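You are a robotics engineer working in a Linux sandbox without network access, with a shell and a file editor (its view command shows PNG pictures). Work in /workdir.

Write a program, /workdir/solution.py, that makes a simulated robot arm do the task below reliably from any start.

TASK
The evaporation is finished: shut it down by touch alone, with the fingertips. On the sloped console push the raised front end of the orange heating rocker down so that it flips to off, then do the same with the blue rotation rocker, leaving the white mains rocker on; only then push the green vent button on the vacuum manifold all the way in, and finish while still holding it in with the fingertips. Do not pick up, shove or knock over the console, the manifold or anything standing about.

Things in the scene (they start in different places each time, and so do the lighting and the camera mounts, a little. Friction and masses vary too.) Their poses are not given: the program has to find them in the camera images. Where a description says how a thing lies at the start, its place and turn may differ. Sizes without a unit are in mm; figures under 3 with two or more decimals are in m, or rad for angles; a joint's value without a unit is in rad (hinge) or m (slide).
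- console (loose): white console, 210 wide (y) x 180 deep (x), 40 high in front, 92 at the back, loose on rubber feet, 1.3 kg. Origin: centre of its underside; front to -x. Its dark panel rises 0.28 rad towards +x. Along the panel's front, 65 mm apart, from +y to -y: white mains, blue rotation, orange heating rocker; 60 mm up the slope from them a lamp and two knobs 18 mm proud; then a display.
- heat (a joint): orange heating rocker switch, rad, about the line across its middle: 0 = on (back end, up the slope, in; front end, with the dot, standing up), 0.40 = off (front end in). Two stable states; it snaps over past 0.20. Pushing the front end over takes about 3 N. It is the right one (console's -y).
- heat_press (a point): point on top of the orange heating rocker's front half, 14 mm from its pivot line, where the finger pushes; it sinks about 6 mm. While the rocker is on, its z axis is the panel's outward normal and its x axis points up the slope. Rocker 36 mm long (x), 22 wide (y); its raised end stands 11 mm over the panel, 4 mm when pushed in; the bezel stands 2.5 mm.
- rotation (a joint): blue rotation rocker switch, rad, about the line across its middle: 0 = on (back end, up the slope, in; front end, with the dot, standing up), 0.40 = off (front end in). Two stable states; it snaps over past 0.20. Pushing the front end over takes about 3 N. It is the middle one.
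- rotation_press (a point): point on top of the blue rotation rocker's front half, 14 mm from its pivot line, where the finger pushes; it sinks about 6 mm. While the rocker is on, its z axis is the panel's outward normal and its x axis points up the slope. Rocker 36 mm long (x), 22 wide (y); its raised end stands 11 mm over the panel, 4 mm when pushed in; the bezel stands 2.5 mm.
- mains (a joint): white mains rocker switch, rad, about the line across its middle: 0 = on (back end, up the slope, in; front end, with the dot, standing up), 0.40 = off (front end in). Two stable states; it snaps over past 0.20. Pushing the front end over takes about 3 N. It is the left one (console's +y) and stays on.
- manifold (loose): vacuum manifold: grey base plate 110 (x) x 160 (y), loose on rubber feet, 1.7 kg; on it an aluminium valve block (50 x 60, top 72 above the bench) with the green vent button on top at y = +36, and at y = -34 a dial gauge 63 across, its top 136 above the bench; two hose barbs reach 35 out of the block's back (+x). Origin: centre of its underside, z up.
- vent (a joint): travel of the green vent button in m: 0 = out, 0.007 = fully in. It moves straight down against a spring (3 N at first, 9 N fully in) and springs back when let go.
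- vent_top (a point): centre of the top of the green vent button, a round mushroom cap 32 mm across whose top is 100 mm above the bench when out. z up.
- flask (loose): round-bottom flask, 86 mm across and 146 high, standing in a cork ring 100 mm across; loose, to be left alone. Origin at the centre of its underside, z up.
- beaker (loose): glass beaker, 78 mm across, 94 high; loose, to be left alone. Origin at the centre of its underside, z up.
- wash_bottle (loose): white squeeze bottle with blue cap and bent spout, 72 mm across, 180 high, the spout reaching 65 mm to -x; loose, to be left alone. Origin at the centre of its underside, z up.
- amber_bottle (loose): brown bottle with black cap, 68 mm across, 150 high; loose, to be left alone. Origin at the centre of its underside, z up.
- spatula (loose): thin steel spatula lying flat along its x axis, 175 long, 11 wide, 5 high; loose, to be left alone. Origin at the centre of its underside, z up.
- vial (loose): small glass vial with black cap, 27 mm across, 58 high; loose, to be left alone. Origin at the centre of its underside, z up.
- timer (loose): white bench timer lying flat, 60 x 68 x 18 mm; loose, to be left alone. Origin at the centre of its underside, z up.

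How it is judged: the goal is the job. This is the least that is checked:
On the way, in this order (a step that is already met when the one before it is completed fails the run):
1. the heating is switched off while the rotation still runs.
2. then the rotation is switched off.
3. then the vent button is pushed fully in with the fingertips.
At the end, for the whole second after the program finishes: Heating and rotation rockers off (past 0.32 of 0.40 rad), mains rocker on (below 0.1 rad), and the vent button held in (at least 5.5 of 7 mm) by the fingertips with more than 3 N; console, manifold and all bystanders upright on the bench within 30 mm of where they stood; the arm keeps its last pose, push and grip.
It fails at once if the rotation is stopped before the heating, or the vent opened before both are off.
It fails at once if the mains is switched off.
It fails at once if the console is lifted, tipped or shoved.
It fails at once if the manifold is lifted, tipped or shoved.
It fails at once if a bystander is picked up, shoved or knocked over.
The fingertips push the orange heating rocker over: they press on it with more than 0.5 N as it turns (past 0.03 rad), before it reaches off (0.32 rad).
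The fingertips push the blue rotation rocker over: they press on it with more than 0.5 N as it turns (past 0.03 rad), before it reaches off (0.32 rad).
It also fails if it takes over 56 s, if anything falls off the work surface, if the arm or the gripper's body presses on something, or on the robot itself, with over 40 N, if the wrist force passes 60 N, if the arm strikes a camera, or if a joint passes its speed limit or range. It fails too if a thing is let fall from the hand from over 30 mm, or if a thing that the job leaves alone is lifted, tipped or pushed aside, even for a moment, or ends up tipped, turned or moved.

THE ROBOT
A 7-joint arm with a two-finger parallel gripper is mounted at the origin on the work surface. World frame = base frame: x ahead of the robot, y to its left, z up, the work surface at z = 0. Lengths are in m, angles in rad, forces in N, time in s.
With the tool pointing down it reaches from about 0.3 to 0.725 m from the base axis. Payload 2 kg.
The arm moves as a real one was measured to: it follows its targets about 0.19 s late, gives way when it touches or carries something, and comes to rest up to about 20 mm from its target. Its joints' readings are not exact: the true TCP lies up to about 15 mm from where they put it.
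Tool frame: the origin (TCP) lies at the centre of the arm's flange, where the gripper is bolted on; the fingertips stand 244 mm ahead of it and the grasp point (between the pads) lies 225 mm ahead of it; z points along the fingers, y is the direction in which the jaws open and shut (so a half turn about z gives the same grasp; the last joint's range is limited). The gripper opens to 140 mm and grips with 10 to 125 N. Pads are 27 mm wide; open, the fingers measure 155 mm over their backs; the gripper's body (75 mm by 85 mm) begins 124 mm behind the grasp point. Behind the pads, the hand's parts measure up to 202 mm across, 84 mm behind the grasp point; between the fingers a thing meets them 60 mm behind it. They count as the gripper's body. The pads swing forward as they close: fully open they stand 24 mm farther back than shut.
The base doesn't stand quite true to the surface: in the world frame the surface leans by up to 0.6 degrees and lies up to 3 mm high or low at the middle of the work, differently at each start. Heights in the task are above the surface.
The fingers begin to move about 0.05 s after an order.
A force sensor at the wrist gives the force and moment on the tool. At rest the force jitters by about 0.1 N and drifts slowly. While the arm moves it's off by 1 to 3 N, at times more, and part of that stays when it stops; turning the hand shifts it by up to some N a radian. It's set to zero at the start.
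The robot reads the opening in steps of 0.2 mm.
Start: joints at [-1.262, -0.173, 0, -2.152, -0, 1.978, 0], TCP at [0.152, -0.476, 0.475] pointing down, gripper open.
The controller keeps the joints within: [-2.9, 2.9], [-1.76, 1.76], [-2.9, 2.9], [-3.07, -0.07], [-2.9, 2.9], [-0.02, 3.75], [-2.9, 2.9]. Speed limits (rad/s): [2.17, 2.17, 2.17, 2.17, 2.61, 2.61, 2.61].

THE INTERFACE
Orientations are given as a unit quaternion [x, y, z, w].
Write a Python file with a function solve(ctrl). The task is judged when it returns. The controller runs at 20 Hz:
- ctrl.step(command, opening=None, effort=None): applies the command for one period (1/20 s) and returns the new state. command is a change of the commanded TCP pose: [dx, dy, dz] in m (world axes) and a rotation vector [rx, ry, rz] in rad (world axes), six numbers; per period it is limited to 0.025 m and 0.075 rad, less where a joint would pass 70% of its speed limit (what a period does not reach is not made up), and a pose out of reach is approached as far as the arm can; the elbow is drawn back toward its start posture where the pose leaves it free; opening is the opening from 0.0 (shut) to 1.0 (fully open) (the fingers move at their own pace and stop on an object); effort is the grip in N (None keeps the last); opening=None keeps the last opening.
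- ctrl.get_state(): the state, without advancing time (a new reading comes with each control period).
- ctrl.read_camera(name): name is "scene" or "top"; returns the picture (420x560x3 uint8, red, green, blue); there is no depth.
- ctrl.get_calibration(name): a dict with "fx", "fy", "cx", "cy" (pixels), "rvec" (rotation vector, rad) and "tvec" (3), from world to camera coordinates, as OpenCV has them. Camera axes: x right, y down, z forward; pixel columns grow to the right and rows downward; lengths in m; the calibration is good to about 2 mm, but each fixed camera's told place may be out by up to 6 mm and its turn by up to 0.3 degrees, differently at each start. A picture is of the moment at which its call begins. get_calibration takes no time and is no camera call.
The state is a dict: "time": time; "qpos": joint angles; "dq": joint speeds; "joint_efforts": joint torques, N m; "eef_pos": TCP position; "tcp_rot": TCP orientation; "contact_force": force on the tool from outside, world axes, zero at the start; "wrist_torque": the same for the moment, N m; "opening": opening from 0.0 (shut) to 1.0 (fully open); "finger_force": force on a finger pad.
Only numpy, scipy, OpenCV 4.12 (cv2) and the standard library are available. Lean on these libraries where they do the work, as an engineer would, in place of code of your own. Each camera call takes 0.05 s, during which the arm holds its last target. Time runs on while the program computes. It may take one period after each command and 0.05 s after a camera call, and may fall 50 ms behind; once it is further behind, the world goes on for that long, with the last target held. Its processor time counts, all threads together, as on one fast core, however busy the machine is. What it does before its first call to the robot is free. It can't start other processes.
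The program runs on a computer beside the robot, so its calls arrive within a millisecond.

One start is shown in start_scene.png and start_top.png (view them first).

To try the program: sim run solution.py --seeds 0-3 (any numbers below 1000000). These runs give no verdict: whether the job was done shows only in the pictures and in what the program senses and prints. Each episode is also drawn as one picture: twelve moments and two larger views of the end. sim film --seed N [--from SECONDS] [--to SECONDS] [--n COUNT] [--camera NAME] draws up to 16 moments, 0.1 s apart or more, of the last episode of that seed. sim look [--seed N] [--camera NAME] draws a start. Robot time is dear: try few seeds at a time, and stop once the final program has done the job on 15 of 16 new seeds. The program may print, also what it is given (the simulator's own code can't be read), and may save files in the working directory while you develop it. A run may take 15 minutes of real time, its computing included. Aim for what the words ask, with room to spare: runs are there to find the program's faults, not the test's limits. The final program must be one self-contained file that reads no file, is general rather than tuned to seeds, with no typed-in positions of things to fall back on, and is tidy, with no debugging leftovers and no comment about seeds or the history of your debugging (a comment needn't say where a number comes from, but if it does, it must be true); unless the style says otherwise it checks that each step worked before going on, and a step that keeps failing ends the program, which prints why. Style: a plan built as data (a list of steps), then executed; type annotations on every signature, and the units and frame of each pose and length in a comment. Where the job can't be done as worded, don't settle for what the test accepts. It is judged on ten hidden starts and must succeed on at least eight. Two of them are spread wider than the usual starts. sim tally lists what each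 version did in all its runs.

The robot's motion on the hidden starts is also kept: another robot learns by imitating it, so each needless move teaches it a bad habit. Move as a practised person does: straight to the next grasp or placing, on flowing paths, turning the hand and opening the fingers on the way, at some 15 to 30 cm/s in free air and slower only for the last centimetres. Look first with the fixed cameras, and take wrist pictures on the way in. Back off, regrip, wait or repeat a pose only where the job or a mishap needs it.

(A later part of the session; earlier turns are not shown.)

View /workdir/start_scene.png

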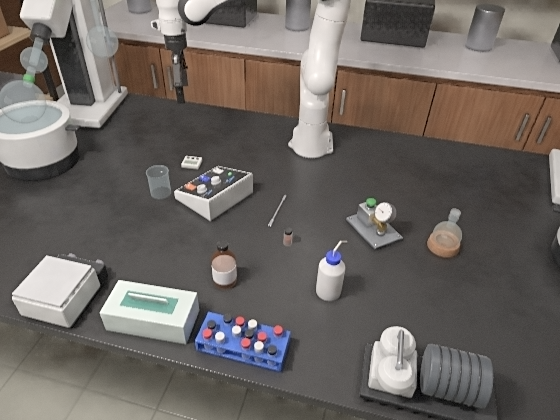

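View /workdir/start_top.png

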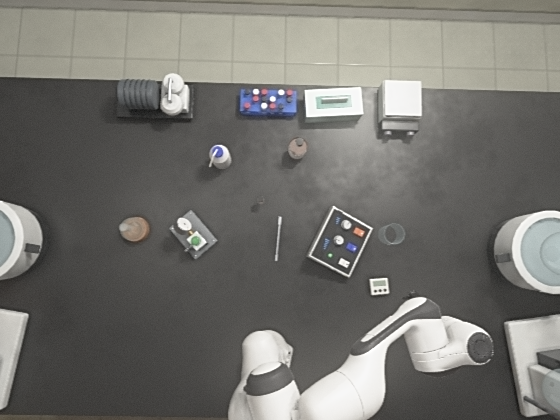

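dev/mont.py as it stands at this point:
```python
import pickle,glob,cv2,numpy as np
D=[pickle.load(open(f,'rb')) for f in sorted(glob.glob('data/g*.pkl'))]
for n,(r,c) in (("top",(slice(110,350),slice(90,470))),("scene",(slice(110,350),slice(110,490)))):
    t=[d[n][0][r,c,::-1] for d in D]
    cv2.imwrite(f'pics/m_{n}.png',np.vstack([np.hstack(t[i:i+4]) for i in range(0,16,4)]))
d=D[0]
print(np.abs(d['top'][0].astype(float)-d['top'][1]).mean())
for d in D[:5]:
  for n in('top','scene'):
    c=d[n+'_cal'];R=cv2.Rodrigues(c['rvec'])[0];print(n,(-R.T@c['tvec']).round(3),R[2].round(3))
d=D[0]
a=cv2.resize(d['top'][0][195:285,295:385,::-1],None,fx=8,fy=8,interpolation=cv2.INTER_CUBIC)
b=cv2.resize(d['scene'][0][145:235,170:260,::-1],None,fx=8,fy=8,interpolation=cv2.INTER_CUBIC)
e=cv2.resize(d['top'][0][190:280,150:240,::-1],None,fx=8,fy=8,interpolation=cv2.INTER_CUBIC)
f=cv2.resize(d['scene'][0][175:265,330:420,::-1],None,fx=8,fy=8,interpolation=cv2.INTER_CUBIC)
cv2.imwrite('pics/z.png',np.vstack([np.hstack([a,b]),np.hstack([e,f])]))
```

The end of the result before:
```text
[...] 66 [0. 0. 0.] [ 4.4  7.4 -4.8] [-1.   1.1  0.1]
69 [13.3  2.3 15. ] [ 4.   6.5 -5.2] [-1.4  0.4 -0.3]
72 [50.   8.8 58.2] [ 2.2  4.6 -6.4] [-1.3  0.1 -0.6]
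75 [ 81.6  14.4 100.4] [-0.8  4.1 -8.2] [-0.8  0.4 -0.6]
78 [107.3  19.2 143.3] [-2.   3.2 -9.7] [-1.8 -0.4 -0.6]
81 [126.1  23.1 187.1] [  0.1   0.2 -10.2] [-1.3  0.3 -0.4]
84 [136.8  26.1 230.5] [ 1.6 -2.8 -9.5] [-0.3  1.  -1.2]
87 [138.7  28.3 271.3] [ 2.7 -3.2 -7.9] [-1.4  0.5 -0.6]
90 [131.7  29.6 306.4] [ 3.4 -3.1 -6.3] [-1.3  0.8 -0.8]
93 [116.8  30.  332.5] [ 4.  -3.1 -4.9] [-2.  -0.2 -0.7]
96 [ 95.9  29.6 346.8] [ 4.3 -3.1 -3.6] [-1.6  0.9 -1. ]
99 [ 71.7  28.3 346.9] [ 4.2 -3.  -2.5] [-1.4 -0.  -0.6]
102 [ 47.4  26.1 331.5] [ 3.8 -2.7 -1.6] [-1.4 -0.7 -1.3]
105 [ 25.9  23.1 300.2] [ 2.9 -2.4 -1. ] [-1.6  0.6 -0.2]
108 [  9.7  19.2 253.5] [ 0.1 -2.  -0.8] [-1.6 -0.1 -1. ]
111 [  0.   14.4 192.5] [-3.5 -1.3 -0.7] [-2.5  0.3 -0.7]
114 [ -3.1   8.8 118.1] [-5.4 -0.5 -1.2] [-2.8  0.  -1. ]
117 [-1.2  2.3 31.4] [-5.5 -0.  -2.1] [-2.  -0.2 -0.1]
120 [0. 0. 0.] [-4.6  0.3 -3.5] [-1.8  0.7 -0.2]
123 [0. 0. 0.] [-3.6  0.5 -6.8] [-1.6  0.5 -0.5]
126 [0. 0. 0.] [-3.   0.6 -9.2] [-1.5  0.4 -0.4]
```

```bash
cd /workdir; cat > dev/a_head.py <<'E'
"""Shut the evaporator down with the shut fingertips: heating off, rotation off, hold the vent in.

The fixed cameras find the console and the vent button. On each way in they also find the
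fingers, which takes out the errors of the joint readings and of the camera calibration.
Each push is checked by how far the fingertips sink between first touch and the hard stop.

Lengths are in m, angles in rad, forces in N, times in s and picture positions in px.
Frames:
  world    the robot's base frame. Things are placed in it as the top camera sees them.
  reading  the world frame as the joint readings have it; world = reading + the hand's offset.
  panel    origin on the console's panel under the blue rocker's pivot, x up the slope,
           y towards the mains rocker, z the outward normal.
  tip      origin between the shut fingertips, axes as the tool's (z along the fingers).
"""
from __future__ import annotations

import itertools
from dataclasses import dataclass
from typing import Any, Callable

import cv2
import numpy as np
from scipy.ndimage import map_coordinates
from scipy.spatial.transform import Rotation

Array = np.ndarray
UP = np.array([0.0, 0.0, 1.0])  # world

# The things on the bench.
SLOPE = 0.28                    # rad, the panel's rise
PANEL_HEIGHT = 0.0535           # m, world z of the panel frame's origin
ROCKER_PITCH = 0.065            # m along panel y between rockers
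ROCKER_PRESS = (-0.014, 0.010)  # m, panel x and z of a rocker's press point while it is on
BUTTON_HEIGHT = 0.100           # m, world z of the vent button's top when out
BUTTON_RADIUS = 0.016           # m
CAP_HEIGHT = 0.140              # m, world z of the wash bottle's blue cap
CAP_RADIUS = 0.018              # m
SPOUT_HEIGHT = 0.180            # m, world z of the wash bottle's top
SPOUT_REACH = 0.065             # m from the wash bottle's axis
CLUTTER_HEIGHT = 0.150          # m, world z of the top of the tallest other thing
WORK_RANGE = (0.2, 0.85)        # m from the base axis, where the controls are looked for
E
cat > dev/b_see.py <<'E'


class StepFailed(Exception):
    """A step of the job could not be done; the message says why."""


# ---------------------------------------------------------------- seeing the things

FINE = 3  # pictures are matched at this many samples per px


class Camera:
    """A fixed camera, with its picture of the bench from before the arm moved."""

    def __init__(self, name: str, calibration: dict[str, Any], first_picture: Array) -> None:
        self.name = name
        self.first_picture = first_picture.astype(np.float32)
        self.rotation = Rotation.from_rotvec(calibration["rvec"]).as_matrix()  # world to camera
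        self.origin = -self.rotation.T @ calibration["tvec"]                   # m, world
        self.focal = np.array([calibration["fx"], calibration["fy"]])          # px
        self.centre = np.array([calibration["cx"], calibration["cy"]])         # px

    def project(self, points: Array) -> Array:
        """Where points (m, world) appear, in px."""
        local = (points - self.origin) @ self.rotation.T
        return local[..., :2] / local[..., 2:] * self.focal + self.centre

    def locate(self, pixel: Array, height: float) -> Array:
        """The point (m, world) seen at a pixel that has the given world z (m)."""
        ray = self.rotation.T @ np.append((pixel - self.centre) / self.focal, 1.0)
        return self.origin + ray * (height - self.origin[2]) / ray[2]

    def pixel_size(self, point: Array) -> float:
        """The length (m) that one px spans at a point (m, world)."""
        return float(self.rotation[2] @ (point - self.origin) / self.focal[0])


@dataclass(frozen=True)
class Pose:
    """A frame in the world."""
    position: Array     # m, world
    rotation: Rotation  # from the frame to the world

    def to_world(self, points: Array) -> Array:
        """Points (m) of this frame, in the world."""
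        return self.position + points @ self.rotation.as_matrix().T


@dataclass(frozen=True)
class Window:
    """A part of a picture, sampled FINE times per px."""
    corner: Array          # px, the first sample's place in the picture
    size: tuple[int, int]  # samples, width and height

    @staticmethod
    def around(pixels: Array) -> Window:
        """The window that holds the given places (px) with a small border."""
        low, high = pixels.min(axis=0) - 2, pixels.max(axis=0) + 2
        width, height = np.ceil((high - low) * FINE).astype(int)
        return Window(low, (int(width), int(height)))

    def cut(self, picture: Array, margin: int) -> Array:
        """This part of a picture, with a further margin (px) all round."""
        warp = np.c_[np.eye(2) / FINE, self.corner - margin]
        size = tuple(side + 2 * margin * FINE for side in self.size)
        return cv2.warpAffine(picture, warp, size, flags=cv2.INTER_LINEAR | cv2.WARP_INVERSE_MAP,
                              borderMode=cv2.BORDER_REPLICATE)

    def paint(self, canvas: Array, pixels: Array, colour: tuple[int, ...]) -> None:
        """Fill the convex outline of the given places (px) on a canvas of the window's size."""
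        outline = cv2.convexHull(np.round((pixels - self.corner) * FINE * 16).astype(np.int32))
        cv2.fillConvexPoly(canvas, outline, colour, cv2.LINE_8, 4)


def box(xs: tuple[float, ...], ys: tuple[float, ...], zs: tuple[float, ...]) -> Array:
    """The corners (m) of a box, from their coordinates in mm."""
    return np.array(list(itertools.product(xs, ys, zs))) / 1000.0


def drum(x: float, y: float, radius: float, zs: tuple[float, ...]) -> Array:
    """Points (m) on the rims of a cylinder along z, from its sizes in mm."""
    turns = np.linspace(0.0, 2 * np.pi, 16, endpoint=False)
    return np.array([(x + radius * np.cos(a), y + radius * np.sin(a), z)
                     for a in turns for z in zs]) / 1000.0


def rocker_halves(y: float) -> list[Array]:
    """The back and the front half (m, panel) of a rocker that is on, at panel y (mm)."""
    sides = (y - 11, y + 11)
    return [box((0, 18), sides, (2, 4)),
            np.vstack([box((0,), sides, (2, 4)), box((-18,), sides, (2, 11))])]


# The console's top in drawing order: convex shapes (m, panel) and their colours (RGB).
CONSOLE_LOOK = [
    (box((-48, 139), (-105, 105), (0,)), (220, 220, 220)),
    (box((-40, 131), (-97, 97), (0,)), (60, 60, 60)),
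    *[(half, (220, 220, 220)) for half in rocker_halves(65)],
    *[(half, (75, 80, 190)) for half in rocker_halves(0)],
    *[(half, (220, 125, 85)) for half in rocker_halves(-65)],
    (drum(60, 0, 17, (4, 18)), (200, 200, 200)),
    (drum(60, -65, 17, (4, 18)), (200, 200, 200)),
]


def colour_patches(strength: Array, least: float) -> list[tuple[Array, int]]:
    """The centre (px) and area (px^2) of each patch where a colour is stronger than `least`."""
    _, _, stats, centres = cv2.connectedComponentsWithStats((strength > least).astype(np.uint8))
    return [(centre, int(area)) for centre, area in zip(centres[1:], stats[1:, cv2.CC_STAT_AREA])
            if area >= 10]


def in_work_range(point: Array) -> bool:
    """Whether a point (m, world) lies ahead of the robot where it may have to work."""
    return point[0] > 0 and WORK_RANGE[0] < np.hypot(point[0], point[1]) < WORK_RANGE[1]


def match_console(camera: Camera, panel: Pose, margin: int) -> tuple[float, Array]:
    """How well the console, drawn at a pose, fits the picture, and at which shift (px)."""
    shapes = [camera.project(panel.to_world(points)) for points, _ in CONSOLE_LOOK]
    window = Window.around(shapes[0])
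    drawing = np.zeros((*window.size[::-1], 3), np.float32)
    for pixels, (_, colour) in zip(shapes, CONSOLE_LOOK):
        window.paint(drawing, pixels, colour)
    inside = (drawing[..., 0] > 0).astype(np.float32)
    drawing = cv2.GaussianBlur(drawing, (0, 0), 0.5 * FINE)
    drawing = (drawing - drawing[inside > 0].mean(axis=0)) * inside[..., None]
    seen = window.cut(camera.first_picture, margin)
    fit = cv2.matchTemplate(seen, drawing, cv2.TM_CCORR)
    _, peak, _, (column, row) = cv2.minMaxLoc(fit)
    under = seen[row:row + window.size[1], column:column + window.size[0]][inside > 0]
    score = peak / (np.linalg.norm(drawing) * np.linalg.norm(under - under.mean(axis=0)))
    return float(score), np.array([column, row]) / FINE - margin


def find_panel(top: Camera) -> Pose:
    """The console's panel frame, from an orange and a blue patch one rocker pitch apart."""
    red, green, blue = cv2.split(top.first_picture)
    height = PANEL_HEIGHT + 0.006  # m, world z of the middle of a rocker's top

    def rockers(strength: Array) -> list[Array]:
        points = [top.locate(centre, height) for centre, area in colour_patches(strength, 25)
                  if area < 200]
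        return [point for point in points if in_work_range(point)]

    best_score, best = 0.5, None
    for heat, rotation in itertools.product(rockers(red - green),
                                            rockers(blue - np.maximum(red, green))):
        across = rotation - heat
        if abs(np.linalg.norm(across) - ROCKER_PITCH) > 0.01:
            continue
        origin = np.append(rotation[:2], PANEL_HEIGHT)
        for yaw in np.arctan2(-across[0], across[1]) + np.array([-0.02, 0.0, 0.02]):
            turn = Rotation.from_euler("ZY", [yaw, -SLOPE])
            score, shift = match_console(top, Pose(origin, turn), margin=3)
            if score > best_score:
                best_score = score
                best = Pose(top.locate(top.project(origin) + shift, PANEL_HEIGHT), turn)
    if best is None:
        raise StepFailed("the console is not in the top picture")
    return best


def find_disc(top: Camera, strength: Array, least: float, height: float,
              radius: float) -> list[Array]:
    """Centres (m, world) of the coloured patches about as large as a disc of the given
    radius (m) at the given world z (m), the best fit first."""
    found = []
    for centre, area in colour_patches(strength, least):
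        point = top.locate(centre, height)
        misfit = abs(np.log(area * top.pixel_size(point) ** 2 / (np.pi * radius ** 2)))
        if misfit < 0.8:
            found.append((misfit, point))
    return [point for _, point in sorted(found, key=lambda entry: entry[0])]
E
cat > dev/t1.py <<'E'
import pickle,glob,time
exec(open('dev/a_head.py').read()+open('dev/b_see.py').read())
np.set_printoptions(suppress=True,linewidth=200,precision=3)
D=[pickle.load(open(f,'rb')) for f in sorted(glob.glob('data/g*.pkl'))]
T=[]
cv2.setNumThreads(1)
for k,d in enumerate(D):
    top=Camera('top',d['top_cal'],d['top'][0]);sc=Camera('scene',d['scene_cal'],d['scene'][0])
    t=time.time();p=find_panel(top);s=match_console(sc,p,10);t=time.time()-t
    print(k,'%.3f'%t,p.position,match_console(top,p,3),s)
    r,g,b=cv2.split(top.first_picture)
    print('   G',[(top.locate(c,.1)[:2],a) for c,a in colour_patches(g-np.maximum(r,b),20)])
    B=[(top.locate(c,.14),a) for c,a in colour_patches(b-np.maximum(r,g),25) if a>50]
    print('   B',[(q[:2],a) for q,a in B])
    sc.centre=sc.centre+s[1]
    q=[q for q,a in B if a<250 and np.linalg.norm((q-p.position)[:2])>.06 and q[0]<.9][0]
    row=[]
    for cam in(top,sc):
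        c=cam.project(q);K=4;h=30
        M=np.array([[K,0,K*(h-c[0])],[0,K,K*(h-c[1])]])
        t=cv2.warpAffine(cam.first_picture[...,::-1].astype(np.uint8),M,(2*h*K,2*h*K),flags=cv2.INTER_CUBIC)
        for w in q+drum(0,0,65,(35,)):cv2.circle(t,tuple((M@np.r_[cam.project(w),1]).round().astype(int).tolist()),1,(0,255,255),-1)
        cv2.circle(t,(h*K,h*K),2,(0,0,255),-1)
        row.append(t)
    T.append(np.hstack(row))
cv2.imwrite('pics/z.png',np.vstack([np.hstack(T[i:i+4]) for i in range(0,16,4)]))
E
python3 dev/t1.py
```

View /workdir/pics/z.png

```text
0 0.693 [ 0.456 -0.348  0.054] (0.8942150473594666, array([0., 0.])) (0.867734968662262, array([-4.667,  1.667]))
   G [(array([0.443, 0.181]), 91), (array([ 0.368, -0.347]), 19)]
   B [(array([0.893, 0.024]), 1002), (array([ 0.77, -0.13]), 109), (array([ 0.451, -0.331]), 90)]
1 0.609 [0.525 0.298 0.054] (0.9237472414970398, array([0., 0.])) (0.785863995552063, array([ 0.667, -4.667]))
   G [(array([0.474, 0.219]), 21), (array([ 0.429, -0.114]), 81)]
   B [(array([0.907, 0.017]), 1028), (array([0.778, 0.113]), 115), (array([0.516, 0.28 ]), 100)]
2 0.429 [ 0.599 -0.282  0.054] (0.8978573679924011, array([0., 0.])) (0.840818464756012, array([-3.   ,  0.667]))
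   G [(array([ 0.513, -0.308]), 19), (array([0.453, 0.319]), 76)]
   B [(array([0.898, 0.016]), 1004), (array([ 0.748, -0.079]), 107), (array([ 0.585, -0.268]), 96)]
3 0.216 [0.646 0.075 0.054] (0.9177868962287903, array([0., 0.])) (0.7876333594322205, array([-1.333, -3.   ]))
   G [(array([ 0.576, -0.15 ]), 61)]
   B [(array([0.9  , 0.014]), 877), (array([0.825, 0.127]), 113), (array([0.629, 0.07 ]), 70)]
4 0.343 [0.58  0.152 0.054] (0.9224458336830139, array([0., 0.])) (0.8042612075805664, array([ 2.   , -1.333]))
   G [(array([0.49 , 0.167]), 20), (array([ 0.459, -0.326]), 81)]
   B [(array([0.912, 0.018]), 919), (array([ 0.746, -0.144]), 100), (array([0.567, 0.144]), 94)]
5 0.261 [ 0.485 -0.2    0.054] (0.9018288254737854, array([0., 0.])) (0.8493388295173645, array([1., 2.]))
   G [(array([0.497, 0.125]), 83), (array([ 0.5  , -0.281]), 21)]
   B [(array([0.907, 0.013]), 865), (array([0.74, 0.2 ]), 93), (array([ 0.477, -0.19 ]), 92)]
6 0.187 [0.508 0.235 0.054] (0.9166520833969116, array([0., 0.])) (0.8357174396514893, array([0.333, 2.667]))
   G [(array([ 0.565, -0.258]), 81), (array([0.444, 0.293]), 15)]
   B [(array([0.902, 0.007]), 879), (array([ 0.735, -0.203]), 114), (array([0.5  , 0.223]), 91)]
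7 0.280 [0.486 0.05  0.054] (0.9091097116470337, array([0., 0.])) (0.734401285648346, array([0.   , 0.333]))
   G [(array([ 0.542, -0.191]), 54), (array([0.469, 0.135]), 20)]
   B [(array([0.904, 0.014]), 946), (array([ 0.724, -0.171]), 107), (array([0.48 , 0.046]), 85)]
8 0.186 [ 0.541 -0.22   0.054] (0.9225783944129944, array([0., 0.])) (0.8647708296775818, array([ 2.667, -2.   ]))
   G [(array([0.528, 0.252]), 78), (array([ 0.452, -0.2  ]), 21)]
   B [(array([0.905, 0.002]), 895), (array([0.756, 0.189]), 91), (array([ 0.529, -0.209]), 93)]
9 0.273 [ 0.644 -0.17   0.054] (0.9061411619186401, array([0., 0.])) (0.8094418048858643, array([ 1.333, -1.   ]))
   G [(array([0.626, 0.135]), 75), (array([ 0.552, -0.156]), 21)]
   B [(array([0.907, 0.019]), 870), (array([0.78 , 0.141]), 111), (array([ 0.628, -0.162]), 86)]
10 0.195 [0.356 0.352 0.054] (0.9020549654960632, array([0., 0.])) (0.8519349694252014, array([-1.333,  1.667]))
   G [(array([ 0.518, -0.317]), 55), (array([0.434, 0.384]), 12)]
   B [(array([0.894, 0.016]), 1010), (array([ 0.734, -0.176]), 102), (array([0.355, 0.333]), 72)]
11 0.164 [0.55  0.249 0.054] (0.9102564454078674, array([0., 0.])) (0.8503533601760864, array([1.667, 0.667]))
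   G [(array([ 0.525, -0.238]), 77), (array([0.476, 0.195]), 21)]
   B [(array([0.905, 0.016]), 1001), (array([ 0.738, -0.139]), 117), (array([0.542, 0.234]), 93)]
12 0.157 [ 0.516 -0.24   0.054] (0.9027360081672668, array([0., 0.])) (0.8252992630004883, array([-1.333,  0.667]))
   G [(array([0.624, 0.195]), 71), (array([ 0.561, -0.164]), 18)]
   B [(array([0.902, 0.016]), 956), (array([0.77 , 0.148]), 115), (array([ 0.505, -0.226]), 95)]
13 0.386 [ 0.57  -0.048  0.054] (0.9150283336639404, array([0., 0.])) (0.8304480910301208, array([ 0., -2.]))
   G [(array([ 0.653, -0.045]), 16), (array([0.603, 0.249]), 63)]
   B [(array([0.916, 0.022]), 938), (array([ 0.814, -0.102]), 108), (array([ 0.559, -0.046]), 91)]
14 0.164 [ 0.613 -0.129  0.054] (0.9310728311538696, array([0., 0.])) (0.8211954236030579, array([-0.333,  1.   ]))
   G [(array([ 0.665, -0.061]), 20), (array([0.466, 0.115]), 76)]
   B [(array([0.906, 0.022]), 967), (array([0.735, 0.232]), 98), (array([ 0.599, -0.122]), 90)]
15 0.140 [0.565 0.338 0.054] (0.926487922668457, array([0., 0.])) (0.8661695718765259, array([-0.667,  1.   ]))
   G [(array([0.612, 0.402]), 16), (array([ 0.585, -0.302]), 43)]
   B [(array([0.902, 0.017]), 933), (array([0.748, 0.131]), 93), (array([0.552, 0.319]), 85)]
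```

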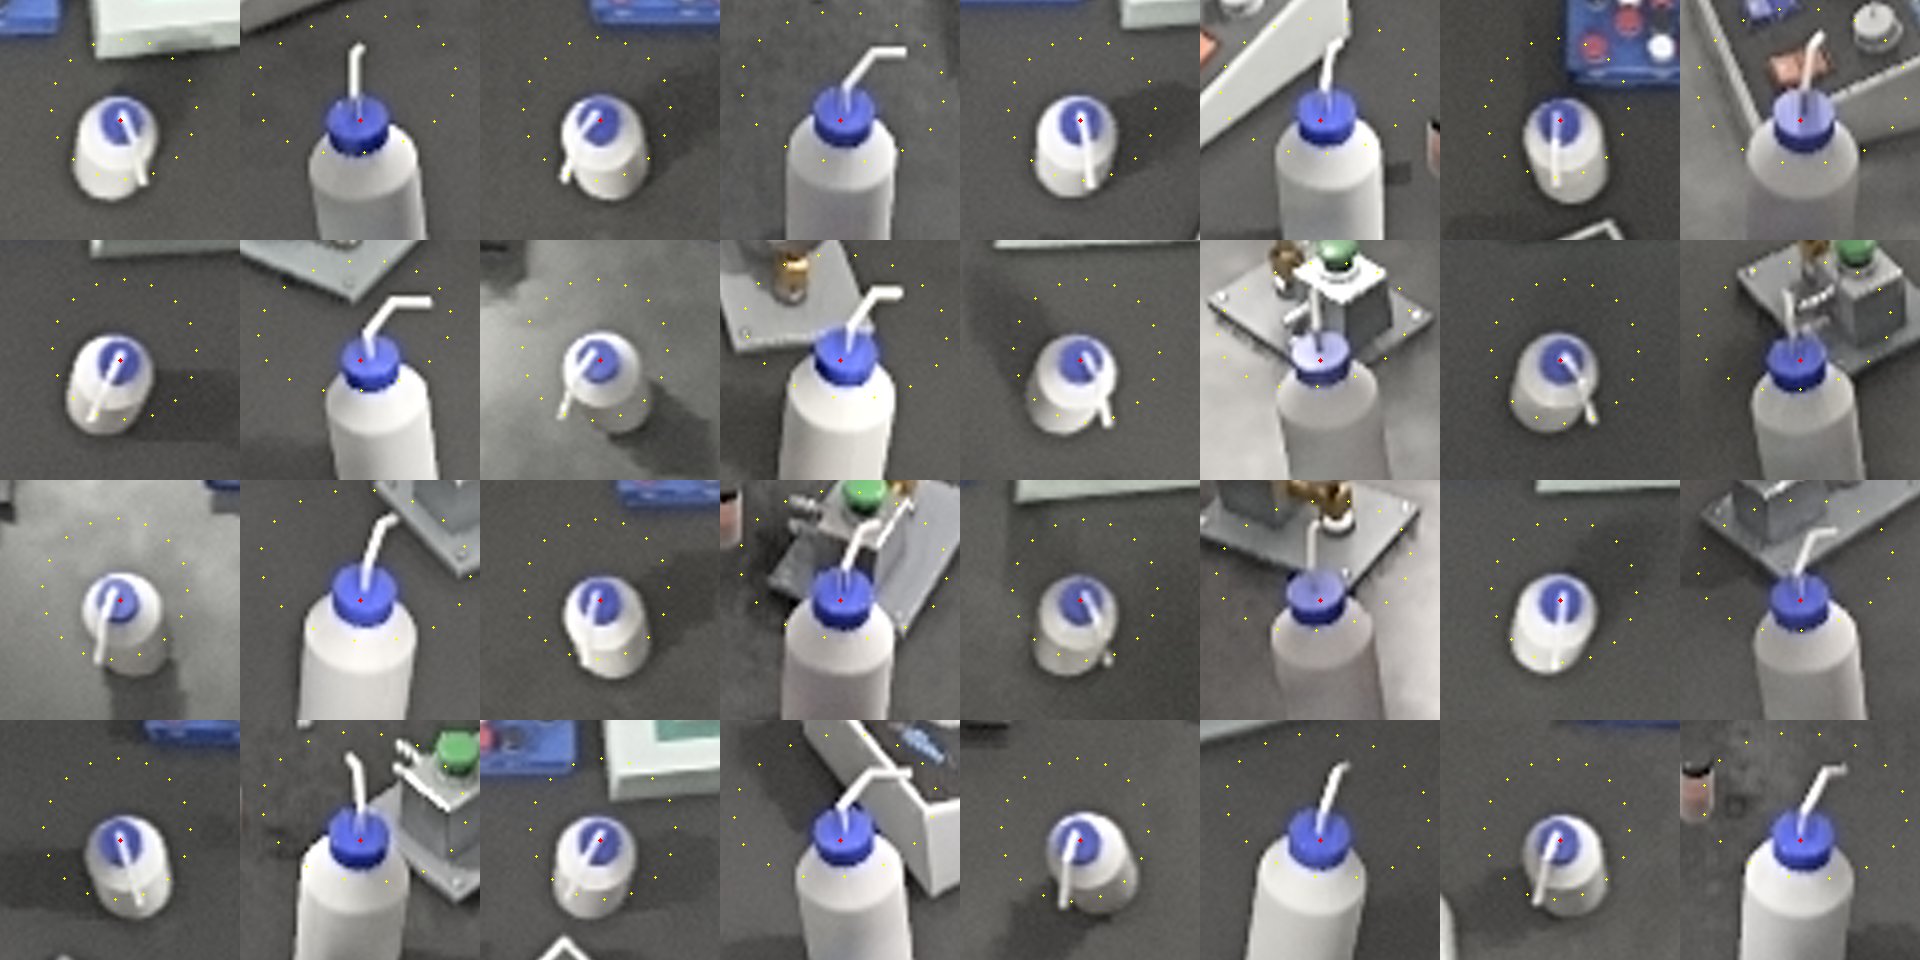

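```bash
cd /workdir; python3 - <<'E'
s=open('dev/b_see.py').read()
s=s[:s.index('def find_disc')]
s+='''def on_console(points: Array, panel: Pose) -> Array:
    """Which points (m, world) lie over the console."""
    local = panel.rotation.inv().apply(points - panel.position)
    low, high = CONSOLE_LOOK[0][0].min(axis=0), CONSOLE_LOOK[0][0].max(axis=0)
    return np.all((local[..., :2] > low[:2]) & (local[..., :2] < high[:2]), axis=-1)


def find_button(top: Camera, panel: Pose) -> Array:
    """The centre of the vent button's top (m, world): the greenest patch of about its size."""
    red, green, blue = cv2.split(cv2.GaussianBlur(top.first_picture, (0, 0), 0.7))
    greenness = green - np.maximum(red, blue)
    best_green, best = 15.0, None
    for centre, area in colour_patches(greenness, 12):
        point = top.locate(centre, BUTTON_HEIGHT)
        share = area * top.pixel_size(point) ** 2 / (np.pi * BUTTON_RADIUS ** 2)
        if not 0.5 < share < 2.5 or not in_work_range(point):
            continue
        if on_console(top.locate(centre, PANEL_HEIGHT), panel):
            continue
        level = float(cv2.getRectSubPix(greenness, (7, 7), tuple(centre)).mean())
        if level > best_green:
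            best_green, best = level, point
    if best is None:
        raise StepFailed("the vent button is not in the top picture")
    return best


def find_bottle_cap(top: Camera, panel: Pose) -> Array:
    """Points (m, world x and y) on whatever off the console is as blue as the wash bottle's cap."""
    red, green, blue = cv2.split(top.first_picture[::2, ::2])
    pixels = 2.0 * np.argwhere(blue - np.maximum(red, green) > 30)[:, ::-1]
    pixels = pixels[~on_console(top.locate(pixels, PANEL_HEIGHT), panel)]
    return top.locate(pixels, CAP_HEIGHT)[:, :2]
'''
s=s.replace('''    def locate(self, pixel: Array, height: float) -> Array:
        """The point (m, world) seen at a pixel that has the given world z (m)."""
        ray = self.rotation.T @ np.append((pixel - self.centre) / self.focal, 1.0)
        return self.origin + ray * (height - self.origin[2]) / ray[2]
''','''    def locate(self, pixels: Array, height: float) -> Array:
        """The points (m, world) at the given world z (m) that appear at these places (px)."""
        rays = (pixels - self.centre) / self.focal @ self.rotation[:2] + self.rotation[2]
        return self.origin + rays * (height - self.origin[2]) / rays[..., 2:]
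''')
open('dev/b_see.py','w').write(s)
E
cat > dev/c_hand.py <<'E'


# ---------------------------------------------------------------- seeing the hand

def hand_parts(side: int) -> list[Array]:
    """One shut finger with its links, as convex shapes (m, tip frame); side is +1 or -1."""
    wide, mirror = (-13, 13), np.array([1, side, 1])
    parts = [box(wide, (0, 7), (-64, 0)),
             box((-8, 8), (7, 12), (-62, -34)),
             np.vstack([box(wide, (0, 14), (-62,)), box(wide, (0, 31), (-70, -76))]),
             np.vstack([box(wide, (20, 31), (-72,)), box(wide, (43, 56), (-140,))]),
             box((-17, 17), (3, 16), (-140, -66))]
    return [part * mirror for part in parts]


HAND_LOOK = hand_parts(1) + hand_parts(-1)


class HandOffset:
    """Where the fingertips are (world) less where the joint readings put them, in m."""

    def __init__(self) -> None:
        self.value = np.zeros(3)

    def loosen(self, spread: float) -> None:
        pass

    def see(self, camera: Camera, picture: Array, tip: Pose) -> None:
        pass

    def touch(self, height: float) -> None:
        self.value = np.array([0, 0, height])
E
cat > dev/d_move.py <<'E'


# ---------------------------------------------------------------- moving the arm

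PERIOD = 0.05         # s
TIP_LENGTH = 0.244    # m along tool z from the TCP to the shut fingertips
GRIP = 25.0           # N, keeps the fingers shut
STEP_LIMITS = (0.024, 0.072)  # m and rad per period
CRUISE = 0.27         # m/s in free air
CREEP = 0.025         # m/s while feeling for a control
ACCELERATION = 0.55   # m/s^2
TURN_SPEED = 1.0      # rad/s
BUMP_FORCE = 12.0     # N, more than this in free air is a collision


def limited(vector: Array, longest: float) -> Array:
    """The vector, shortened to the given length if it is longer."""
    return vector * min(1.0, longest / max(np.linalg.norm(vector), 1e-9))


class Arm:
    """Steers the shut fingertips, trimming away what friction leaves short of the target."""

    LAG_RATE = 0.33   # share per period of each of the two lags that describe the arm
    TRIM_RATE = 0.25  # share per period by which the trim follows the shortfall

    def __init__(self, ctrl: Any) -> None:
        self.ctrl = ctrl
        self.state = ctrl.get_state()
        self.target = self.tip                           # m, reading frame: where to be
        self.sent = self.tip                             # m, reading frame: the target plus trim
        self.lags = np.array([self.tip.position] * 2)    # m, reading frame
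        self.trim = np.zeros(3)                          # m, world axes

    @property
    def tip(self) -> Pose:
        """The tip frame as the joint readings have it (m, reading frame)."""
        rotation = Rotation.from_quat(self.state["tcp_rot"])
        return Pose(self.state["eef_pos"] + rotation.apply(TIP_LENGTH * UP), rotation)

    @property
    def force(self) -> Array:
        """The force on the tool (N, world axes)."""
        return self.state["contact_force"]

    @property
    def time(self) -> float:
        """The time (s) of the latest reading."""
        return self.state["time"]

    def take(self, state: dict[str, Any]) -> None:
        """Take in a new reading, and bring the model of the arm's lag up to its time."""
        for _ in range(round((state["time"] - self.time) / PERIOD)):
            self.lags[0] += self.LAG_RATE * (self.sent.position - self.lags[0])
            self.lags[1] += self.LAG_RATE * (self.lags[0] - self.lags[1])
        self.state = state

    def step(self, target: Pose, trim_axes: tuple[int, int, int]) -> None:
        """Head for a tip pose (m, reading frame) for one period. The trim adapts along the
        world axes marked 1; it must not along one in which the fingers may be held up."""
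        shortfall = self.lags[1] - self.tip.position
        self.trim += self.TRIM_RATE * (shortfall - self.trim) * trim_axes
        turn = limited((target.rotation * self.sent.rotation.inv()).as_rotvec(), STEP_LIMITS[1])
        rotation = Rotation.from_rotvec(turn) * self.sent.rotation
        swing = rotation.apply(TIP_LENGTH * UP) - self.sent.rotation.apply(TIP_LENGTH * UP)
        move = limited(target.position + self.trim - self.sent.position - swing, STEP_LIMITS[0])
        self.target, self.sent = target, Pose(self.sent.position + move + swing, rotation)
        self.take(self.ctrl.step(np.concatenate([move, turn]), opening=0.0, effort=GRIP))

    def photograph(self, camera: Camera) -> tuple[Array, Pose]:
        """A picture, and the tip pose (m, reading frame) at its moment."""
        self.take(self.ctrl.get_state())
        tip = self.tip
        picture = self.ctrl.read_camera(camera.name)
        self.take(self.ctrl.get_state())
        return picture, tip


def arch(start: Array, end: Array, height: float, rise: float) -> Array:
    """Points (m) on a path that goes straight up by `rise` (m) or more, across at the given
    z (m) and straight down to its end, with rounded corners."""
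    height = max(height, start[2] + rise, end[2])
    first, second = np.append(start[:2], height), np.append(end[:2], height)
    across = limited((second - first) / 2, 0.14)
    share = np.linspace(0.0, 1.0, 30)[:, None]

    def corner(before: Array, at: Array, after: Array) -> Array:
        return (1 - share) ** 2 * before + 2 * share * (1 - share) * at + share ** 2 * after

    leave = limited(first - start - rise * UP, 0.08)
    arrive = limited(0.8 * (second - end), 0.08)
    return np.vstack([start, corner(first - leave, first, first + across),
                      corner(second - across, second, second - arrive), end])


class Motion:
    """A path timed to flow: it speeds up from rest, eases through bends and ends at a creep."""

    def __init__(self, points: Array, start: Rotation, end: Rotation, turn_after: float) -> None:
        """Points are in m; the hand turns on the way, once it has gone `turn_after` (m)."""
        gone = np.append(0.0, np.cumsum(np.linalg.norm(np.diff(points, axis=0), axis=1)))
        self.gone, spacing = np.linspace(0.0, gone[-1], 300, retstep=True)  # m along the path
        self.points = np.column_stack([np.interp(self.gone, gone, axis) for axis in points.T])
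        self.start, self.turn = start, (end * start.inv()).as_rotvec()
        span = max(0.9 * gone[-1] - turn_after, spacing)
        share = np.clip((self.gone - turn_after) / span, 0.0, 1.0)
        self.turned = share * share * (3 - 2 * share)

        bend = np.linalg.norm(np.gradient(np.gradient(self.points, spacing, axis=0),
                                          spacing, axis=0), axis=1)                  # 1/m
        twist = np.gradient(self.turned, spacing) * np.linalg.norm(self.turn)        # rad/m
        speed = np.minimum.reduce([np.sqrt(ACCELERATION / (bend + 1e-6)),
                                   TURN_SPEED / (twist + 1e-6),
                                   CREEP + 2.8 * (gone[-1] - self.gone)]).clip(CREEP, CRUISE)
        speed[0] = CREEP
        ramp = 2 * ACCELERATION * np.abs(self.gone[:, None] - self.gone)
        speed = np.sqrt((speed ** 2 + ramp).min(axis=1))
        self.times = np.append(0.0, np.cumsum(2 * spacing / (speed[1:] + speed[:-1])))  # s

    def at(self, time: float) -> Pose:
        """The pose at a time (s) from the start."""
        position = np.array([np.interp(time, self.times, axis) for axis in self.points.T])
        turn = Rotation.from_rotvec(self.turn * np.interp(time, self.times, self.turned))
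        return Pose(position, turn * self.start)


# ---------------------------------------------------------------- choosing how to hold the hand

SHOULDER = np.array([0.0, 0.0, 0.333])  # m, world
WRIST_BACK, WRIST_IN = 0.107, 0.088     # m, the wrist behind the TCP and in from the tool's axis
WRIST_REACH = 0.69                      # m from the shoulder, with the elbow still bent
POINT_DOWN = Rotation.from_euler("X", np.pi)
# Balls that cover the shut hand: centre (m, tip frame) and radius (m).
HAND_BALLS = np.array([(0, side * y, z, radius) for side in (1, -1) for y, z, radius in
                       [(0, -10, 16), (0, -45, 18), (16, -75, 20), (28, -100, 20),
                        (38, -125, 20), (48, -152, 20), (0, -170, 42)]]) / 1000.0


def bottle_gap(points: Array, cap: Array) -> Array:
    """How far (m) points (m, world) stand off all that the wash bottle's spout might occupy."""
    aside, _ = KDTree(cap).query(points[..., :2])
    aside = aside - (SPOUT_REACH - CAP_RADIUS)
    above = points[..., 2] - SPOUT_HEIGHT
    return np.where(np.minimum(aside, above) > 0, np.hypot(aside, above), np.maximum(aside, above))


def wrist_distance(tip: Array, rotations: Rotation) -> Array:
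    """How far (m) the wrist lies from the shoulder for a tip point (m, world) and each rotation."""
    along = rotations.apply(UP)
    behind = tip - (TIP_LENGTH + WRIST_BACK) * along - SHOULDER
    sideways = np.linalg.norm(np.cross(behind, along), axis=1)
    return np.hypot(sideways - WRIST_IN, np.sum(behind * along, axis=1))


def choose_rotation(points: list[Array], heading: float, slope: float, yaws: Array,
                    now: Pose, cap: Array) -> Rotation:
    """The hand's rotation (world) for pushing down at the points (m, world) on a surface that
    rises by `slope` (rad) towards `heading` (rad about world z), at one of the `yaws` (rad
    from the heading). Square to the surface if reach and the wash bottle allow, with little
    turning from the present pose."""
    pitches = slope + 0.03 * np.sign(slope) - np.arange(0.0, slope + 0.04, 0.04)
    pitch, roll, yaw = np.array(list(itertools.product(
        pitches, (0.0, -0.08, 0.08, -0.16, 0.16), yaws))).T
    rotations = (Rotation.from_euler("Z", heading)
                 * Rotation.from_euler("YXZ", np.column_stack([-pitch, roll, yaw])) * POINT_DOWN)
    turning = (rotations * now.rotation.inv()).magnitude()
    last_joint = np.angle(np.exp(1j * (np.arctan2(points[0][1], points[0][0]) - heading - yaw)))
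    cost = (pitches[0] - pitch) + 1.5 * np.abs(roll) + 0.02 * (turning + np.abs(last_joint))
    cost += 2.0 * (np.maximum(turning, np.abs(last_joint)) - 2.3).clip(0)
    balls = np.einsum("rij,bj->rbi", rotations.as_matrix(), HAND_BALLS[:, :3])
    for point in points:
        cost += 30.0 * (wrist_distance(point + 0.08 * UP, rotations) - WRIST_REACH).clip(0)
        swept = point + balls + np.array([0.0, 0.04, 0.08])[:, None, None, None] * UP
        gap = (bottle_gap(swept, cap) - HAND_BALLS[:, 3]).min(axis=(0, 2))
        cost += 20.0 * (0.012 - gap).clip(0)
    return rotations[int(np.argmin(cost))]
E
cat > dev/e_job.py <<'E'


# ---------------------------------------------------------------- the job

@dataclass(frozen=True)
class Push:
    """One step of the plan: bring the fingertips over a control and push it down."""
    name: str
    point: Array        # m, world: the control's top, where the fingertips meet it
    rotation: Rotation  # the tip frame's, in the world
    over: float         # m, world z at which the fingertips travel there
    creep_from: float   # m above the point, where feeling for it begins
    looks: tuple[str, ...]  # the cameras that check the hand on the way in, in turn
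    drift: float        # m by which the hand's offset may change on the way there
    force: float        # N at which the control must be at its stop
    travel: float       # m that the fingertips must have sunk by then
    nudge: Array        # m, world: how to shift the aim on a further try


def make_plan(top: Camera, panel: Pose, start: Pose) -> list[Push]:
    """The three pushes, from where the things stand and the tip's start pose (m, world)."""
    button, cap = find_button(top, panel), find_bottle_cap(top, panel)
    heat, rotation = (panel.to_world(np.array([ROCKER_PRESS[0], y, ROCKER_PRESS[1]]))
                      for y in (-ROCKER_PITCH, 0.0))
    up_slope = panel.rotation.apply([1.0, 0.0, 0.0])
    heading = float(np.arctan2(up_slope[1], up_slope[0]))
    on_panel = choose_rotation([heat, rotation], heading, SLOPE, np.array([0.0, np.pi]), start, cap)
    on_button = choose_rotation([button], 0.0, 0.0, np.radians(np.arange(0, 360, 15)),
                                Pose(rotation, on_panel), cap)

    def clear_height(origin: Array, goal: Array) -> float:
        """A world z (m) at which the fingertips clear everything between two points."""
        near_bottle = bottle_gap(np.linspace(origin, goal, 40) * [1, 1, 0], cap).min() < 0.04
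        return (SPOUT_HEIGHT if near_bottle else CLUTTER_HEIGHT) + 0.04

    # A hand held less steeply than the panel leads with its up-slope edge, so it aims lower.
    upright = max(0.0, float(on_panel.apply(UP) @ -up_slope))  # rad short of square
    aim = -0.03 * upright * up_slope
    rocker = dict(rotation=on_panel, force=6.5, travel=0.0038, nudge=-0.004 * up_slope)
    return [
        Push("heating rocker", heat + aim, over=clear_height(start.position, heat),
             creep_from=0.014, looks=("scene", "top") * 3, drift=0.0, **rocker),
        Push("rotation rocker", rotation + aim, over=rotation[2] + 0.028,
             creep_from=0.008, looks=("scene",), drift=0.001, **rocker),
        Push("vent button", button, on_button, over=clear_height(rotation, button),
             creep_from=0.012, looks=("scene", "top") * 2, drift=0.006, force=14.0, travel=0.005,
             nudge=np.zeros(3)),
    ]


class Job:
    """Carries out pushes and checks them."""

    TRIES = 3
    TOUCH_FORCE = 1.2  # N above the sensor's level in free air
    PUSH_SPEED = 0.04  # m/s of the target once the fingertips touch
    LOOK_AHEAD = 0.25  # s before the creep, when the last picture is due

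    def __init__(self, arm: Arm, cameras: dict[str, Camera]) -> None:
        self.arm, self.cameras = arm, cameras
        self.offset = HandOffset()
        self.applied = np.zeros(3)  # m, world axes: the offset as eased into the motion

    def steer(self, target: Pose, trim_axes: tuple[int, int, int]) -> None:
        """Head for a tip pose (m, world) for one period."""
        self.applied += limited(0.4 * (self.offset.value - self.applied), 0.002)
        self.arm.step(Pose(target.position - self.applied, target.rotation), trim_axes)

    def approach(self, push: Push, point: Array, over: float) -> None:
        """Flow from where the hand is to just above a point (m, world), looking on the way in."""
        arm = self.arm
        start = arm.target.position + self.applied
        pressed = max(0.0, arm.tip.position[2] - arm.target.position[2])  # m
        rise = pressed + 0.012 if pressed > 0.003 else 0.0                # m
        motion = Motion(arch(start, point + push.creep_from * UP, over, rise),
                        arm.target.rotation, push.rotation, turn_after=rise)
        duration = motion.times[-1]
        due = [(duration - self.LOOK_AHEAD + 0.15 * (index + 1 - len(push.looks)), name)
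               for index, name in enumerate(push.looks)]
        began = arm.time
        while arm.time - began < duration:
            target = motion.at(arm.time + PERIOD - began)
            free = arm.lags[1, 2] - arm.trim[2] + self.applied[2] > start[2] + pressed or not rise
            if free:
                rise = 0.0
            self.steer(target, (1, 1, 1) if free else (0, 0, 0))
            if free and np.linalg.norm(arm.force) > BUMP_FORCE:
                raise StepFailed(f"the hand bumped into something on its way to the {push.name}")
            if due and arm.time - began >= due[0][0]:
                camera = self.cameras[due.pop(0)[1]]
                self.offset.see(camera, *arm.photograph(camera))

    def press(self, push: Push, point: Array) -> float:
        """Creep down onto a point (m, world) and push until the force is reached.
        Returns how far (m) the fingertips sank after they first touched."""
        arm = self.arm
        depth = -push.creep_from  # m of the target below the point
        forces, heights = [], []  # N upwards; m, reading frame z
        level, touched = None, None  # N in free air; m, reading frame z
        while True:
            if touched is None:
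                depth += CREEP * PERIOD
                self.steer(Pose(point - depth * UP, push.rotation), (1, 1, 0))
            else:
                arm.step(Pose(arm.target.position - self.PUSH_SPEED * PERIOD * UP, push.rotation),
                         (0, 0, 0))
            forces.append(arm.force[2])
            heights.append(arm.tip.position[2])
            if touched is None and len(forces) >= 5:
                level = float(np.median(forces[-12:-2]))
                if min(forces[-2:]) - level > self.TOUCH_FORCE:
                    touched = heights[-2]
                elif depth > 0.03:
                    raise StepFailed(f"the fingertips felt nothing at the {push.name}")
            if touched is not None:
                if forces[-1] - level > push.force:
                    break
                if touched - arm.target.position[2] > 0.09:
                    raise StepFailed(f"the {push.name} gave way without a stop")
        self.offset.touch(point[2] - touched)
        return touched - heights[-1]

    def carry_out(self, push: Push) -> None:
        """Do one push, and try again a little aside if the control did not go in."""
        self.offset.loosen(push.drift)
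        for attempt in range(self.TRIES):
            point = push.point + push.nudge * (0, 1, -1)[attempt]
            self.approach(push, point, over=point[2] + 0.03 if attempt else push.over)
            sank = self.press(push, point)
            print(f"{push.name}: sank {sank * 1000:.1f} mm")
            if sank >= push.travel:
                return
        raise StepFailed(f"the {push.name} did not go in after {self.TRIES} tries")


def solve(ctrl: Any) -> None:
    """Look, plan and push; the arm is left holding the vent button in."""
    cameras = {name: Camera(name, ctrl.get_calibration(name), ctrl.read_camera(name))
               for name in ("top", "scene")}
    try:
        panel = find_panel(cameras["top"])
        _, shift = match_console(cameras["scene"], panel, margin=10)
        cameras["scene"].centre += shift  # both cameras now agree on where the console is
        arm = Arm(ctrl)
        plan = make_plan(cameras["top"], panel, arm.tip)
        job = Job(arm, cameras)
        for push in plan:
            job.carry_out(push)
    except StepFailed as failure:
        print(f"Stopped: {failure}.")
E
sed -i 's/^from scipy.spatial.transform/from scipy.spatial import KDTree\n&/; s/^CAP_RADIUS = 0.018/CAP_RADIUS = 0.017/' dev/a_head.py
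cat > dev/rec.py <<'E'

_solve=solve
def solve(ctrl):
    import pickle,time
    class P:
        L=[];I=[];cal={}
        def step(s,c,**k):
            st=ctrl.step(c,**k);s.L.append(dict(st,cmd=np.array(c)));return st
        def get_state(s):return ctrl.get_state()
        def get_calibration(s,n):
            s.cal[n]=ctrl.get_calibration(n);return ctrl.get_calibration(n)
        def read_camera(s,n):
            st=ctrl.get_state();im=ctrl.read_camera(n);s.I.append((n,st,im));return im
    p=P();ev=[]
    op=Job.press
    def press(self,push,point):
        t=self.arm.time;v=self.offset.value.copy();r=op(self,push,point);ev.append(dict(name=push.name,point=point,t0=t,t1=self.arm.time,sank=r,before=v,off=self.offset.value.copy(),applied=self.applied.copy()))
        print('   ',push.name,'t %.1f'%self.arm.time,'offset',(v*1e3).round(1),'->',(self.offset.value*1e3).round(1),'aim err',((self.arm.tip.position+self.offset.value-point)*1e3).round(1));return r
    Job.press=press
    try:_solve(p)
    finally:
        Job.press=op
        for i in range(20):p.step(np.zeros(6))
        p.read_camera('scene');p.read_camera('top')
        key=int(abs(p.cal['top']['tvec'][0])*1e7)%100000
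        print('key',key,'end force',p.L[-1]['contact_force'].round(1))
        pickle.dump(dict(L=p.L,I=p.I,cal=p.cal,ev=ev),open(f'/workdir/data/r{int(time.time())%100000}_{key}.pkl','wb'))
E
cat > dev/build.sh <<'E'
cd /workdir; cat dev/a_head.py dev/b_see.py dev/c_hand.py dev/d_move.py dev/e_job.py > solution.py; cat solution.py dev/rec.py > dev/try.py
E
sh dev/build.sh
cat > dev/t2.py <<'E'
import pickle,glob,time,sys
sys.path.insert(0,'.')
from solution import *
np.set_printoptions(suppress=True,linewidth=200,precision=3)
D=[pickle.load(open(f,'rb')) for f in sorted(glob.glob('data/g*.pkl'))]
class C:
    def __init__(s,d):s.d=d
    def get_state(s):return s.d['state']
for k,d in enumerate(D):
    top=Camera('top',d['top_cal'],d['top'][0]);p=find_panel(top);arm=Arm(C(d));t=time.time()
    plan=make_plan(top,p,arm.tip);t=time.time()-t
    h,r,v=plan
    e=(p.rotation.inv()*h.rotation*POINT_DOWN).as_euler('YXZ')
    m=Motion(arch(arm.tip.position,h.point+.014*UP,h.over,0),arm.tip.rotation,h.rotation,0)
    m2=Motion(arch(r.point-.02*UP,v.point+.014*UP,v.over,.03),r.rotation,v.rotation,0.03)
    print(k,'%.2f'%t,h.point,e,'turn %.2f %.2f'%(np.linalg.norm(m.turn),np.linalg.norm(m2.turn)),'T %.1f %.1f'%(m.times[-1],m2.times[-1]),h.over,v.over,v.point,v.rotation.apply(UP),wrist_distance(h.point+.08*UP,Rotation.concatenate([h.rotation])))
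    r_,g,b=cv2.split(cv2.GaussianBlur(top.first_picture,(0,0),.7));G=g-np.maximum(r_,b)
    print('      ',[(a,round(float(cv2.getRectSubPix(G,(7,7),tuple(c)).mean()))) for c,a in colour_patches(G,12) if in_work_range(top.locate(c,.1))])
E
python3 dev/t2.py
```

```text
0 0.05 [ 0.513 -0.313  0.059] [-0.03   0.    -3.142] turn 0.57 1.08 T 2.8 3.4 0.19 0.19 [0.443 0.181 0.1  ] [ 0. -0. -1.] [0.644]
       [(128, 53), (36, 17)]
1 0.08 [0.53  0.364 0.059] [-0.03   0.    -3.142] turn 1.47 0.54 T 4.7 3.1 0.19 0.19 [ 0.429 -0.115  0.1  ] [-0. -0. -1.] [0.678]
       [(42, 19), (106, 51)]
2 0.03 [ 0.645 -0.233  0.058] [ 0.09   0.    -3.142] turn 0.81 1.02 T 3.3 3.8 0.19 0.19 [0.453 0.319 0.1  ] [ 0. -0. -1.] [0.686]
       [(37, 18), (102, 48)]
3 0.03 [0.711 0.092 0.059] [-0.03  -0.16  -3.142] turn 0.38 0.90 T 4.2 2.6 0.19 0.19 [ 0.575 -0.15   0.1  ] [-0. -0. -1.] [0.64]
       [(89, 38), (20, 11)]
4 0.03 [0.644 0.173 0.059] [-0.03   0.    -3.142] turn 0.39 0.38 T 4.3 3.2 0.19 0.19 [ 0.46  -0.326  0.1  ] [-0. -0. -1.] [0.636]
       [(39, 19), (115, 45)]
5 0.03 [ 0.441 -0.149  0.059] [-0.03  0.    0.  ] turn 0.97 2.20 T 2.9 3.5 0.19 0.19 [0.497 0.125 0.1  ] [ 0. -0. -1.] [0.446]
       [(117, 49), (39, 19)]
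6 0.04 [0.572 0.216 0.059] [-0.03   0.    -3.142] turn 0.47 1.14 T 4.3 3.2 0.19 0.19 [ 0.565 -0.257  0.1  ] [-0. -0. -1.] [0.507]
       [(117, 47), (29, 16)]
7 0.02 [ 0.527 -0.003  0.059] [-0.03 -0.    0.  ] turn 2.18 1.20 T 3.8 2.7 0.19 0.19 [ 0.542 -0.191  0.1  ] [-0. -0. -1.] [0.403]
       [(85, 32), (39, 19)]
8 0.03 [ 0.605 -0.2    0.059] [-0.03   0.    -3.142] turn 0.39 1.31 T 3.3 3.2 0.19 0.19 [0.528 0.252 0.1  ] [ 0. -0. -1.] [0.658]
       [(110, 47), (40, 19)]
9 0.03 [ 0.709 -0.149  0.058] [ 0.17   0.    -3.142] turn 0.34 0.95 T 3.7 2.8 0.19 0.19 [0.626 0.135 0.1  ] [ 0. -0. -1.] [0.685]
       [(99, 49), (39, 19)]
10 0.04 [0.318 0.297 0.059] [-0.03  0.    0.  ] turn 0.96 0.35 T 4.2 4.0 0.19 0.19 [ 0.518 -0.317  0.1  ] [-0. -0. -1.] [0.338]
       [(87, 31), (29, 14)]
11 0.03 [0.58  0.309 0.059] [-0.03   0.    -3.142] turn 1.08 0.31 T 4.6 3.3 0.19 0.19 [ 0.525 -0.239  0.1  ] [-0. -0. -1.] [0.677]
       [(107, 46), (41, 19)]
12 0.06 [ 0.51  -0.306  0.059] [-0.03  0.    0.  ] turn 1.44 0.33 T 2.9 3.1 0.19 0.19 [0.624 0.194 0.1  ] [ 0. -0. -1.] [0.448]
       [(109, 43), (35, 17)]
13 0.03 [ 0.512 -0.082  0.059] [-0.03  0.   -0.  ] turn 0.56 1.10 T 3.3 2.7 0.19 0.19 [0.602 0.248 0.1  ] [ 0. -0. -1.] [0.372]
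       [(32, 16), (83, 39)]
14 0.04 [ 0.598 -0.194  0.059] [-0.03  0.    0.  ] turn 1.32 0.39 T 3.2 2.6 0.19 0.19 [0.466 0.115 0.1  ] [ 0. -0. -1.] [0.46]
       [(36, 18), (107, 44)]
15 0.03 [0.557 0.271 0.059] [-0.03  0.    0.  ] turn 1.41 0.49 T 4.4 3.8 0.19 0.19 [ 0.585 -0.302  0.1  ] [-0. -0. -1.] [0.45]
       [(35, 17), (61, 28)]
```

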